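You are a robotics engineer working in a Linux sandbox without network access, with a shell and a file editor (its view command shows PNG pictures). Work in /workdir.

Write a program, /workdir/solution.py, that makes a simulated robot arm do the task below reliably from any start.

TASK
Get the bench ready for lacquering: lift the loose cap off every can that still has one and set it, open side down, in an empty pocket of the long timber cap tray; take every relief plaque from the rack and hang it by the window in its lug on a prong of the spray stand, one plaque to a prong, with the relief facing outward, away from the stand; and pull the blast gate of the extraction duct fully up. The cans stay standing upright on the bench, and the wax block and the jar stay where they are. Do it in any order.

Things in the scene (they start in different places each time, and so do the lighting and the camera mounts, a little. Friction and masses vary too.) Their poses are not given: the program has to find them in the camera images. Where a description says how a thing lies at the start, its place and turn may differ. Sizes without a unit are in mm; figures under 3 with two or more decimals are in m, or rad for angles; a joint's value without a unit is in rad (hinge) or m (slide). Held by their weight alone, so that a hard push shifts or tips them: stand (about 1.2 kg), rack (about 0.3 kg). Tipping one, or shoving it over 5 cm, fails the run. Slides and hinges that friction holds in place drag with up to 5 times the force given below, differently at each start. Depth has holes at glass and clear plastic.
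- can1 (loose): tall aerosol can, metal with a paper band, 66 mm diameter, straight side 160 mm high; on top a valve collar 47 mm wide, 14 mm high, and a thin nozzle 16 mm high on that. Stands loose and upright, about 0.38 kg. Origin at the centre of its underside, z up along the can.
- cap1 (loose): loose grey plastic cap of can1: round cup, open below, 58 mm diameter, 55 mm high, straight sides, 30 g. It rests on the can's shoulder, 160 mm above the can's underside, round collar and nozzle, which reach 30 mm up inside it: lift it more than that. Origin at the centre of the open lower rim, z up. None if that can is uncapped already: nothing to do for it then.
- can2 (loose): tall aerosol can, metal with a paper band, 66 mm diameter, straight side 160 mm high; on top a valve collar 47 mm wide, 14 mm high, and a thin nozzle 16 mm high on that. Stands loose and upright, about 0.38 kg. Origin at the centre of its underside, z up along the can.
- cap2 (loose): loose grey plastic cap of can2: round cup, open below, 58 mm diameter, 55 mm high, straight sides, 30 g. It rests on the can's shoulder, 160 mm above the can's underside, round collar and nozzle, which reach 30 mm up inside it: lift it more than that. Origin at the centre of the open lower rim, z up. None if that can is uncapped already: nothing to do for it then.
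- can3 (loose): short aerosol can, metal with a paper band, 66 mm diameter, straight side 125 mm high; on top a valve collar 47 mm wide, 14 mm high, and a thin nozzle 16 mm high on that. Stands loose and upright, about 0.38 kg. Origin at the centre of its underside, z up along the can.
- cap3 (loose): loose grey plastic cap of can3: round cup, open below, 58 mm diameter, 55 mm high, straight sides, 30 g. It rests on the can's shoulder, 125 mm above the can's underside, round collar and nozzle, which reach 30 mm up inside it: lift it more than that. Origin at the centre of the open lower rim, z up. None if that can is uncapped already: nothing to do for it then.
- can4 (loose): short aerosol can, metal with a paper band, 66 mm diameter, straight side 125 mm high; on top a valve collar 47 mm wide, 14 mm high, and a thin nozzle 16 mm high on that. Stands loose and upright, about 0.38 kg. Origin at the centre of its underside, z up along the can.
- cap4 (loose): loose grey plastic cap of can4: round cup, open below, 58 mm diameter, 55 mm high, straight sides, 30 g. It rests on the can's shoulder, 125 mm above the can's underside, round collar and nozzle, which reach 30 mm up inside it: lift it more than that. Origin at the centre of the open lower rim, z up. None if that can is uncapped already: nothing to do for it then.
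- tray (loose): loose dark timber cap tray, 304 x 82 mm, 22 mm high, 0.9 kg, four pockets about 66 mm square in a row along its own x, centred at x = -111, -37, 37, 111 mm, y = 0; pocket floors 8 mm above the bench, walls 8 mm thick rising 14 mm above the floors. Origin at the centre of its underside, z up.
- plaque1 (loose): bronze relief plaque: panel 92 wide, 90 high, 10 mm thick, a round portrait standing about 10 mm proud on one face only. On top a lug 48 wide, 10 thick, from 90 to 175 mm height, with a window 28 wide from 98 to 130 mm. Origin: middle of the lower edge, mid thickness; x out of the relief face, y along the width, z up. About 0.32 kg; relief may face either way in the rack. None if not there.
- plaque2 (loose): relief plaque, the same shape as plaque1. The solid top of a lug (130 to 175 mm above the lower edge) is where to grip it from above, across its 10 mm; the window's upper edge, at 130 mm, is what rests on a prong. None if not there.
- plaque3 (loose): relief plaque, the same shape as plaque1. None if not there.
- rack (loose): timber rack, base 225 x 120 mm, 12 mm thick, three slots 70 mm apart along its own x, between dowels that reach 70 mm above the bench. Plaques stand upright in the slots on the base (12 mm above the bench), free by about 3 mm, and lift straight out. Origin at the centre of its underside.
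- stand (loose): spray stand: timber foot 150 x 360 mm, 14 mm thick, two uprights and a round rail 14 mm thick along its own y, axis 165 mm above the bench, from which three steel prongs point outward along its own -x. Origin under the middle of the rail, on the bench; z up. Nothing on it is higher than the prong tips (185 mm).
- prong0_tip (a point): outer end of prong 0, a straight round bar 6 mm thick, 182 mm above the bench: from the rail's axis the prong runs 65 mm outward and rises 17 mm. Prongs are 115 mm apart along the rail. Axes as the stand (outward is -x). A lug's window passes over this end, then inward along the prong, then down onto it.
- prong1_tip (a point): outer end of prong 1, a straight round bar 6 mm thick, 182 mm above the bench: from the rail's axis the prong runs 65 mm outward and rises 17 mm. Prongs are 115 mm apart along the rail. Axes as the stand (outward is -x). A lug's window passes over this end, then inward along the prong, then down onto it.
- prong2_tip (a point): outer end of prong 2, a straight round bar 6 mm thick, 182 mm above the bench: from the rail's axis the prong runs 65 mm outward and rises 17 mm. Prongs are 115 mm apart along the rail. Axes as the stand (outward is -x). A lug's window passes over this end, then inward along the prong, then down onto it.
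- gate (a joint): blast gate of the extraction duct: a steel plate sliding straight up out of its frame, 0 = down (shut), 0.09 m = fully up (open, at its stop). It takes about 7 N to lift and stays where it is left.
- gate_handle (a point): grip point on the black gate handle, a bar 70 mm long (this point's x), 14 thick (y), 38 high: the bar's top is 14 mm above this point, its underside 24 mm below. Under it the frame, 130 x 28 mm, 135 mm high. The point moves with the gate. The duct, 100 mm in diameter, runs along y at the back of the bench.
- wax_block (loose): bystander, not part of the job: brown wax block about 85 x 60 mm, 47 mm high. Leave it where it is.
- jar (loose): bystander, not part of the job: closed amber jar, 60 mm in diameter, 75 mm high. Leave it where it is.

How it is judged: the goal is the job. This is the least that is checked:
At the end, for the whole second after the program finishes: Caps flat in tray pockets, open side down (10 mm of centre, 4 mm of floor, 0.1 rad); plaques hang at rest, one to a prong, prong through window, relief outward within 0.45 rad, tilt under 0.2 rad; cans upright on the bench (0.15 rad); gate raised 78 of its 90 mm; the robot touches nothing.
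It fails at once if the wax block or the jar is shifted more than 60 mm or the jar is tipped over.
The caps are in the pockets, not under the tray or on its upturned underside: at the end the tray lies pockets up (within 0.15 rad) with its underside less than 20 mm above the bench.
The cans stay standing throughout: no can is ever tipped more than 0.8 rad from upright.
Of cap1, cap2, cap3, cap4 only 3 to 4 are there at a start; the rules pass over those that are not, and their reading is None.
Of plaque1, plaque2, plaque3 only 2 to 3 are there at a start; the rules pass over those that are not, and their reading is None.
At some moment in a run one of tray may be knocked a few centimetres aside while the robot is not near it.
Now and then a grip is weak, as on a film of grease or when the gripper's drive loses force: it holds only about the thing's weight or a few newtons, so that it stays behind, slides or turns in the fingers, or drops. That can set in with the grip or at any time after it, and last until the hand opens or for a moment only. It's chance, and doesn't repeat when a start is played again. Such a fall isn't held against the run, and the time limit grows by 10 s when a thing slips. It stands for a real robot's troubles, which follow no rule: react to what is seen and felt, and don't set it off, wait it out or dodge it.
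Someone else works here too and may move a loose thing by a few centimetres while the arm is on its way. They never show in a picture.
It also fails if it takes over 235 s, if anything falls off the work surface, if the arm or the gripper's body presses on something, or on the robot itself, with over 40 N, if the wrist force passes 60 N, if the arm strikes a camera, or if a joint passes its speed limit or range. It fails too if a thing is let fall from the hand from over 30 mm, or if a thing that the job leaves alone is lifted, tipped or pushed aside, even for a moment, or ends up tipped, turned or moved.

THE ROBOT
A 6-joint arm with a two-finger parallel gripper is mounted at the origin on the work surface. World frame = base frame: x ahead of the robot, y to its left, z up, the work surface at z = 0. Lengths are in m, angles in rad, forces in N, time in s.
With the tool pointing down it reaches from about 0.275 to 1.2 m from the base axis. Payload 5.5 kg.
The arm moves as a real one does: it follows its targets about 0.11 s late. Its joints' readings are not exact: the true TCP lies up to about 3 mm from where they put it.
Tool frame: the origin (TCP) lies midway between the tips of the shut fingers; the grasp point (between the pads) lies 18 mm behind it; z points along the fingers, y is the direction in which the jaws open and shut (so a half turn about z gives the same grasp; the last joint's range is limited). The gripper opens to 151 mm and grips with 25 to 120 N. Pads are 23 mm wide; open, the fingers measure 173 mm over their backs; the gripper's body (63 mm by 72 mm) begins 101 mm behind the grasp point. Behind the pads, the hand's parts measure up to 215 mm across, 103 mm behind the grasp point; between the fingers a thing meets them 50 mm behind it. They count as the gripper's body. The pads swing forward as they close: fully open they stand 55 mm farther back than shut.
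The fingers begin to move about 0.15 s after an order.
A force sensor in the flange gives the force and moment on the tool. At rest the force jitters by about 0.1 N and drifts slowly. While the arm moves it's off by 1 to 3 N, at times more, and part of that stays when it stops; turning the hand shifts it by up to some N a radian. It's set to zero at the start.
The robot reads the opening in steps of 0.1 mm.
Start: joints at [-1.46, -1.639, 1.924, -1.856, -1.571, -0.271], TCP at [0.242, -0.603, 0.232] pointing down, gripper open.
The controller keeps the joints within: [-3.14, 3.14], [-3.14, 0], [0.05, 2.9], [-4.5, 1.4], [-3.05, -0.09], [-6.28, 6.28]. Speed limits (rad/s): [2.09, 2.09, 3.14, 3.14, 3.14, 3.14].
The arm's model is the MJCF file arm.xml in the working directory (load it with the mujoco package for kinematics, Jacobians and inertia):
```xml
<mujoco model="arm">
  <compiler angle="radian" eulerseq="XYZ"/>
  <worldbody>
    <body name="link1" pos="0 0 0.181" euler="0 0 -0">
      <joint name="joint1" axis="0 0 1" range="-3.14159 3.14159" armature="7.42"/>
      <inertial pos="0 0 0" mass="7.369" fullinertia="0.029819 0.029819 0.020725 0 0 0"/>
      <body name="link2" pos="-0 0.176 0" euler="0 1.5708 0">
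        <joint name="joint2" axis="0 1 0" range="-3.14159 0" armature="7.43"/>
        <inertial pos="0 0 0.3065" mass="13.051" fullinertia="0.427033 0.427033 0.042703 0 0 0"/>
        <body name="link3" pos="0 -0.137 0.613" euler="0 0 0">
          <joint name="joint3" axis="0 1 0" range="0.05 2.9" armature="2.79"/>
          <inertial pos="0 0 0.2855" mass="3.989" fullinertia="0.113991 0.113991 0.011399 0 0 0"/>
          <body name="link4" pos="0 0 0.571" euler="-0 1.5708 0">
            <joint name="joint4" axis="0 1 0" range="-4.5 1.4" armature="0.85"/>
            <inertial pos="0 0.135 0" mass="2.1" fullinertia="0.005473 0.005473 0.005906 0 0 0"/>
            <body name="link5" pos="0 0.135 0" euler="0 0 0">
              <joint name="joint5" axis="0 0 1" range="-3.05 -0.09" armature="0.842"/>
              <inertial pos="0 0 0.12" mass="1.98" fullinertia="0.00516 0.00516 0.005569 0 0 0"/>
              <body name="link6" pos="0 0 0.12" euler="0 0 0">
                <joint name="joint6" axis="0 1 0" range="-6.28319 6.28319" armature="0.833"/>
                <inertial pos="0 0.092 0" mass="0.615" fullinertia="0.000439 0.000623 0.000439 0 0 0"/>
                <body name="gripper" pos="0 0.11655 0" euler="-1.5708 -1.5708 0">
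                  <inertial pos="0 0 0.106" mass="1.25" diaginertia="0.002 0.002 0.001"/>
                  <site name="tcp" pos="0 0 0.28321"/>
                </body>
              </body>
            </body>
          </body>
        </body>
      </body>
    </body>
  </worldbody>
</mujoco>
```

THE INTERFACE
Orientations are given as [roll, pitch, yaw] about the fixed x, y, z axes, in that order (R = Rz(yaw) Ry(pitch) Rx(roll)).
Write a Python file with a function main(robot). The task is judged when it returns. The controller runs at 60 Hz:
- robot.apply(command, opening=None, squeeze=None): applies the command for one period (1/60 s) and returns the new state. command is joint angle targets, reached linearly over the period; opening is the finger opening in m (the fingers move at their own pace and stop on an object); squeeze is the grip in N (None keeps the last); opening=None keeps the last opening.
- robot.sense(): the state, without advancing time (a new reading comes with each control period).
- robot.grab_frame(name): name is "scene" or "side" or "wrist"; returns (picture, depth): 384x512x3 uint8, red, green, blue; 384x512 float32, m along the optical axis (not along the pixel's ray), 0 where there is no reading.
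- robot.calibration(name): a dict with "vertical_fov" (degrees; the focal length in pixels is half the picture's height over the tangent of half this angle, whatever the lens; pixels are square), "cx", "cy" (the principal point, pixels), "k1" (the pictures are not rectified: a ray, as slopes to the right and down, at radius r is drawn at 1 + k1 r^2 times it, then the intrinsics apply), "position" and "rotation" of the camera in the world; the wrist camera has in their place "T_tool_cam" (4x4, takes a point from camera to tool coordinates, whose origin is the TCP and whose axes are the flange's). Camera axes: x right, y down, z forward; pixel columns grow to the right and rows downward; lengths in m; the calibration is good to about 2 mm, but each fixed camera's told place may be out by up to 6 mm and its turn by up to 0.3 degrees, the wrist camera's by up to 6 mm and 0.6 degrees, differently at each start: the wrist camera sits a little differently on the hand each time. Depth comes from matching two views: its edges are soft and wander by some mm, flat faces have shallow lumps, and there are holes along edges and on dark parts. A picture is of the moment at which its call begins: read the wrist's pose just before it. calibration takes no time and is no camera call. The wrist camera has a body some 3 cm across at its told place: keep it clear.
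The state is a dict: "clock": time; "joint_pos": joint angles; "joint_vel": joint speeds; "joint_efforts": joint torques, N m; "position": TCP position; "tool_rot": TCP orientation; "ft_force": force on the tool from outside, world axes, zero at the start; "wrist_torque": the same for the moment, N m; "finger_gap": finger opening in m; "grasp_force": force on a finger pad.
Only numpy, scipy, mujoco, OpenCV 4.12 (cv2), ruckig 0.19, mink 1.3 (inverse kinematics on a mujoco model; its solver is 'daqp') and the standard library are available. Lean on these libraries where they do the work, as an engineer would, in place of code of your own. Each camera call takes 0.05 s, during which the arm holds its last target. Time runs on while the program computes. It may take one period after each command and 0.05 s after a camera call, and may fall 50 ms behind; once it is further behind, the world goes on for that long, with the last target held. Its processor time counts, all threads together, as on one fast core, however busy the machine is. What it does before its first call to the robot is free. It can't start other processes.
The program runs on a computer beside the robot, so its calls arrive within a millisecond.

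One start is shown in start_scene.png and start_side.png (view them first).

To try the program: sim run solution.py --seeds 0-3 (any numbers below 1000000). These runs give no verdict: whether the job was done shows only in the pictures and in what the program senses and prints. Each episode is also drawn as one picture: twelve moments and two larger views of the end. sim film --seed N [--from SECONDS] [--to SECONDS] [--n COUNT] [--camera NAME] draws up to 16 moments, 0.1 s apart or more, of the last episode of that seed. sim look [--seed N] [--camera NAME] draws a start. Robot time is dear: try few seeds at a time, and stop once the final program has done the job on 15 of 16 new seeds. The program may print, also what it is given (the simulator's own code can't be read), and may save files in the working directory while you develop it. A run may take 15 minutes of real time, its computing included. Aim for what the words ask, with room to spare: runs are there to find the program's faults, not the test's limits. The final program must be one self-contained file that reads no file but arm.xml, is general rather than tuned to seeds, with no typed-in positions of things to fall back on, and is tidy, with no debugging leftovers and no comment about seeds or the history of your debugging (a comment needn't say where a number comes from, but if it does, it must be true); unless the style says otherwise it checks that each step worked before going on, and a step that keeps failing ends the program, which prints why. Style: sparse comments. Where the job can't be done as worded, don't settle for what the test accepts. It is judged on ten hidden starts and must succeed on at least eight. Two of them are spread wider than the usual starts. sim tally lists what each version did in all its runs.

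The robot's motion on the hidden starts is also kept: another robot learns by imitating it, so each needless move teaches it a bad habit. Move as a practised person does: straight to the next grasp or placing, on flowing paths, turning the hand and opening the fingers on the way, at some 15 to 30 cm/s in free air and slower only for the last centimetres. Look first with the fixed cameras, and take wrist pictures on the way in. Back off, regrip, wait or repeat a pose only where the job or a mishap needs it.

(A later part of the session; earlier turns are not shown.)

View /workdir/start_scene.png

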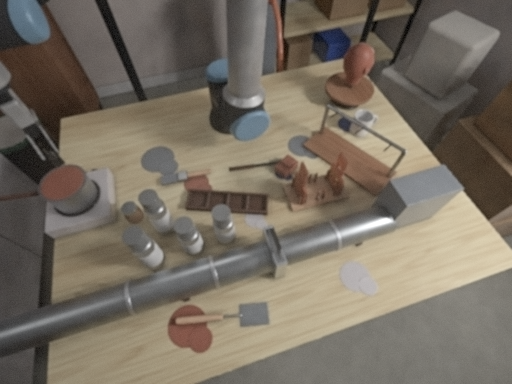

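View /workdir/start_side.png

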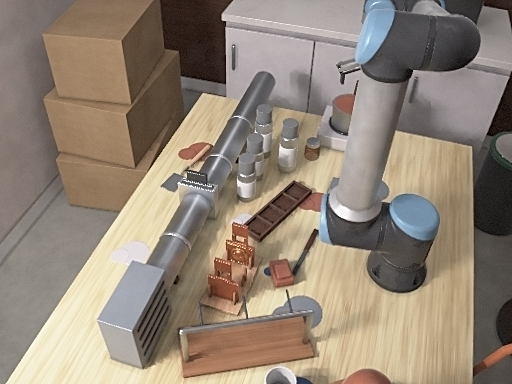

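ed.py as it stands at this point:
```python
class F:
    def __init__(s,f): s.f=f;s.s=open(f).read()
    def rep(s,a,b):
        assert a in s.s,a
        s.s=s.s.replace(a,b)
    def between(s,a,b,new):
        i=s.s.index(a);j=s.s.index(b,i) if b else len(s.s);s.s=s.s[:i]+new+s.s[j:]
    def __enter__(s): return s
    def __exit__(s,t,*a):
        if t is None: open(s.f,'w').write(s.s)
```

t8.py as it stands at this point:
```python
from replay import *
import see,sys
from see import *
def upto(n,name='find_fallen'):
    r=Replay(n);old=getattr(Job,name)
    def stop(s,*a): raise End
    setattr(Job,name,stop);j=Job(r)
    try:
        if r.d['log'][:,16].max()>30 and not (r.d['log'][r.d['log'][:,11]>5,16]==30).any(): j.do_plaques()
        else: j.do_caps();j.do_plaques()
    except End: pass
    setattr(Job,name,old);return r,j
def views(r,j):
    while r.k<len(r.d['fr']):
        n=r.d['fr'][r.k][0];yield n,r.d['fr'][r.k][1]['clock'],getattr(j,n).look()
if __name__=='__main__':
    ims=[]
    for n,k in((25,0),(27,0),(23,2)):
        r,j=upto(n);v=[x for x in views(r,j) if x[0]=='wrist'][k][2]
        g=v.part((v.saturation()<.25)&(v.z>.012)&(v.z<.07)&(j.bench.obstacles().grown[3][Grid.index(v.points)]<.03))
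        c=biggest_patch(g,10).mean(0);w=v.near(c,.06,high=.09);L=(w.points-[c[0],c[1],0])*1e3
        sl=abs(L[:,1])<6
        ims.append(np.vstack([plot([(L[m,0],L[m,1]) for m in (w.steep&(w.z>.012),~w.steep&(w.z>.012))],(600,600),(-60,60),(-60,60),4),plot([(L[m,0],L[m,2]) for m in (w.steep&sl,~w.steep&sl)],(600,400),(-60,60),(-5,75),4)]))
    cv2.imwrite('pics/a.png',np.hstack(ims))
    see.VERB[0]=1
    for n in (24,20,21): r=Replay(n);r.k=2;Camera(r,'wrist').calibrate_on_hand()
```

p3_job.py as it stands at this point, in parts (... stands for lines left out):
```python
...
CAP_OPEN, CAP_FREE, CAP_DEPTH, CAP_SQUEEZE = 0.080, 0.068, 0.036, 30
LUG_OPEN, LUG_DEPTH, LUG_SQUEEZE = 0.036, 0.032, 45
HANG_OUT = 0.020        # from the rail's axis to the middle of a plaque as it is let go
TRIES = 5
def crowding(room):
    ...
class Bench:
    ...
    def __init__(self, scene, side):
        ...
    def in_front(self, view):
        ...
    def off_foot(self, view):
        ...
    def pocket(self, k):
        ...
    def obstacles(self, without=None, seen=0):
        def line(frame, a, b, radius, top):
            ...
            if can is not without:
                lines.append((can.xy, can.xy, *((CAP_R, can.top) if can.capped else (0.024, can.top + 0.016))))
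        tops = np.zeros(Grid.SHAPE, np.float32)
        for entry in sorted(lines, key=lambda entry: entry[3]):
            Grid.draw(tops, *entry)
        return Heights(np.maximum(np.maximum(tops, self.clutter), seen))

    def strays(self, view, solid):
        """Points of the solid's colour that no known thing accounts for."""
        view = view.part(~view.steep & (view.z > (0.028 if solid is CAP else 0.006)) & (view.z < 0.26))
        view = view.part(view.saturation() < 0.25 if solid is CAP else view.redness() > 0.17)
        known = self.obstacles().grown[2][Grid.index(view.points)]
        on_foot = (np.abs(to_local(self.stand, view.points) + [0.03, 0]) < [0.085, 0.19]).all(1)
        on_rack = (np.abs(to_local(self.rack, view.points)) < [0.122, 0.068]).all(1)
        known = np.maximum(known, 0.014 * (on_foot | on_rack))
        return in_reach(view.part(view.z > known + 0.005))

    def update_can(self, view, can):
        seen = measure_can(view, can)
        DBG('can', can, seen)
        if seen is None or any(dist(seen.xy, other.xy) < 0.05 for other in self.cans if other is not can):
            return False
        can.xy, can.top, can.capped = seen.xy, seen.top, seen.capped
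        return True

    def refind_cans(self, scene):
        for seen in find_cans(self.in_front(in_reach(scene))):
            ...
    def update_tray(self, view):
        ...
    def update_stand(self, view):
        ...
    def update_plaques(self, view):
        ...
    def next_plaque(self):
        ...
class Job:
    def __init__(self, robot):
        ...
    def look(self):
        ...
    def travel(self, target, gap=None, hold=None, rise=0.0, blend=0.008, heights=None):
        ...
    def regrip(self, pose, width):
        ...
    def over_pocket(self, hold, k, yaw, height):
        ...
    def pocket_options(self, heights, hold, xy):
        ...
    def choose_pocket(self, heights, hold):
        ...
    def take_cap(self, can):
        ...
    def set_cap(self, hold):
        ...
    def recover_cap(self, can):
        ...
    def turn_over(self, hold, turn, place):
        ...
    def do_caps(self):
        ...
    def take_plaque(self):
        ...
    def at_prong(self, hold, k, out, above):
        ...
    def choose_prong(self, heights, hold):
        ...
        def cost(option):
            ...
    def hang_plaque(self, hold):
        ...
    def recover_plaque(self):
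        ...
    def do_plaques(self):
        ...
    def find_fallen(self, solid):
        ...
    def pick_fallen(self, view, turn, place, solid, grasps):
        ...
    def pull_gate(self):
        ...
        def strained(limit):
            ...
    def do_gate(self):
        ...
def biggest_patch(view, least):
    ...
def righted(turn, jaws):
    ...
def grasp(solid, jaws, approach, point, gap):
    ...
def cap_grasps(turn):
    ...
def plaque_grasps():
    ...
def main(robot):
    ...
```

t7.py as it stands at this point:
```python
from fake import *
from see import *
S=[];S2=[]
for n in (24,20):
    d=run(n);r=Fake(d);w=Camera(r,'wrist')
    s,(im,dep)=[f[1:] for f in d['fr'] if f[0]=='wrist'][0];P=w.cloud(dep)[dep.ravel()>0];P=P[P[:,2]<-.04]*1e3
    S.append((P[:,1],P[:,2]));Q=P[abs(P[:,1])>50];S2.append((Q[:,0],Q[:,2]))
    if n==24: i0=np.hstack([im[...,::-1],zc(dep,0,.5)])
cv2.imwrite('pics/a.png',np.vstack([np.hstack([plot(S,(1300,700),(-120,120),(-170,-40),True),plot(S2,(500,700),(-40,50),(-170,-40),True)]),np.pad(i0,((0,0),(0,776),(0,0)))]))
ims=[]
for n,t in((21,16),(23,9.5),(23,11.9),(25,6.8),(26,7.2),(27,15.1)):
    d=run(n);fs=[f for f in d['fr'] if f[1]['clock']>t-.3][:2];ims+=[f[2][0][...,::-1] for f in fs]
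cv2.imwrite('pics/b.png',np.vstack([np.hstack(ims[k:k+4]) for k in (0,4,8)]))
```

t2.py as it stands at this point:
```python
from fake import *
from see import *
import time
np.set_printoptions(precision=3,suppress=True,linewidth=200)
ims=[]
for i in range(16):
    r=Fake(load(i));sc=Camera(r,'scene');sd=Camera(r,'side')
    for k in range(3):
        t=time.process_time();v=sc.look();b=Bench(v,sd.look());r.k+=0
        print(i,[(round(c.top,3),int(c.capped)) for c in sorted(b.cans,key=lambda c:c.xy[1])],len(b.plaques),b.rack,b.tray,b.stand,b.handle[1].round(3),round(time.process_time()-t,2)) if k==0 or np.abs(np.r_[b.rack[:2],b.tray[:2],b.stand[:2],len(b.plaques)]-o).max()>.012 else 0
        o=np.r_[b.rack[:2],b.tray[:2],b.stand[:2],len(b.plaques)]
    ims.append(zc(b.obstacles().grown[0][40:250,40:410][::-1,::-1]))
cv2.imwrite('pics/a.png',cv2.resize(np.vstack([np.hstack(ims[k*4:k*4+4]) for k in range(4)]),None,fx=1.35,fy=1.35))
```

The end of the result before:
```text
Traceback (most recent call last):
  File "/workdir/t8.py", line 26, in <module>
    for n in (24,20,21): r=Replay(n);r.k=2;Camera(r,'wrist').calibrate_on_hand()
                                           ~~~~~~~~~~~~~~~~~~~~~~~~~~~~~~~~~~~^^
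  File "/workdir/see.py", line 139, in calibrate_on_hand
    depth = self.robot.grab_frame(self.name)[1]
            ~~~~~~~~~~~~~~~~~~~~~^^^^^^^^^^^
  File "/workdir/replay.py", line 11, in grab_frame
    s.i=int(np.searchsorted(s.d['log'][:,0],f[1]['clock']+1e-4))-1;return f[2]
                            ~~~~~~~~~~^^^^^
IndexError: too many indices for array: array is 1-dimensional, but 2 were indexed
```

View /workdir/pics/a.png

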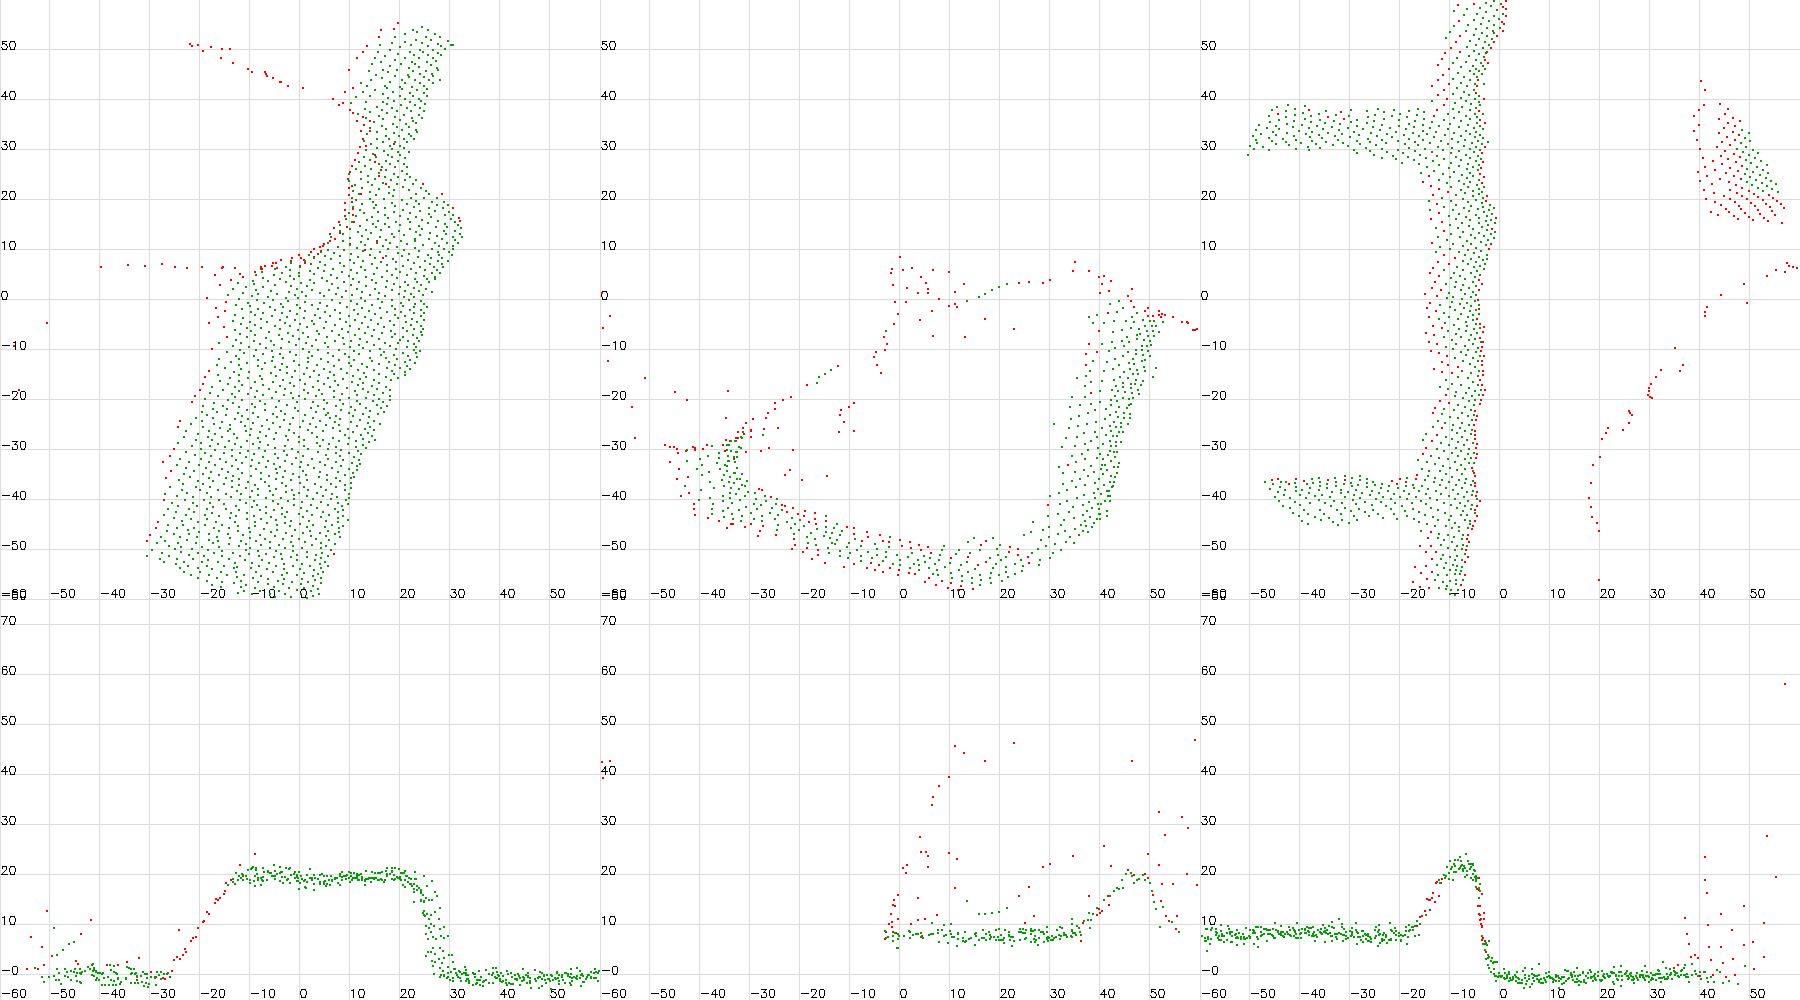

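```bash
cd /workdir; python - <<'E'
from ed import F
with F('p3_job.py') as f:
    f.between('    def strays','    def update_can','''    def strays(self, view, solid):
        """Points of the solid's colour that neither a known thing nor its smeared edge accounts for."""
        known = self.obstacles().grown[2][Grid.index(view.points)]
        if solid is CAP:
            free = (view.z > 0.027) & (view.saturation() < 0.15)
        else:
            on_foot = (np.abs(to_local(self.stand, view.points) + [0.03, 0]) < [0.085, 0.19]).all(1)
            on_rack = (np.abs(to_local(self.rack, view.points)) < [0.122, 0.068]).all(1)
            free = (view.z > np.where(on_foot | on_rack, 0.019, 0.006)) & (view.redness() > 0.17) & ~view.steep
        accounted = (view.z > 0.03) & (view.z < known + 0.006)
        smeared = cv2.dilate(view.image(accounted), np.ones((9, 9), np.uint8)).ravel()[view.pixel] > 0
        free &= (view.z > known + 0.006) & (view.z < 0.26) & ~(smeared & view.steep)
        return self.in_front(view.part(free & (dist(view.points, (0, 0)) > 0.2)))

''')
E
sh mk.sh; cat > t9.py <<'E'
from t8 import *
ims=[];S=[]
for n in (21,23,25,26,27,20):
    r,j=upto(n)
    for name,t,v in list(views(r,j))[:3]:
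        if name=='wrist': j.bench.update_tray(v)
        s=j.bench.strays(v,CAP);im=np.zeros((384*512,3),np.uint8);im[v.pixel]=v.colour[:,::-1];im[s.pixel]=(0,0,255);im=im.reshape(384,512,3)
        cv2.putText(im,f'{n} {t:.1f} {len(s)}',(5,20),0,.7,(0,255,255),2);ims.append(im)
        if name=='wrist' and n in(23,25,27) and len(S)<(23,25,27).index(n)+1 and (n!=23 or t>11.5):
            c=biggest_patch(s,10).mean(0);w=v.near(c,.06,high=.09);L=(w.points-[c[0],c[1],0])*1e3;sl=abs(L[:,1])<6
            S.append(np.vstack([plot([(L[m,0],L[m,1]) for m in (w.steep&(w.z>.012),~w.steep&(w.z>.012))],(600,600),(-60,60),(-60,60),4),plot([(L[m,0],L[m,2]) for m in (w.steep&sl,~w.steep&sl)],(600,400),(-60,60),(-5,75),4)]))
ims=ims[:16]
while len(ims)%4: ims.append(ims[0]*0)
cv2.imwrite('pics/b.png',np.vstack([np.hstack(ims[k:k+4]) for k in range(0,len(ims),4)]));cv2.imwrite('pics/a.png',np.hstack(S))
E
OMP_NUM_THREADS=1 python t9.py
```

View /workdir/pics/b.png

View /workdir/pics/a.png

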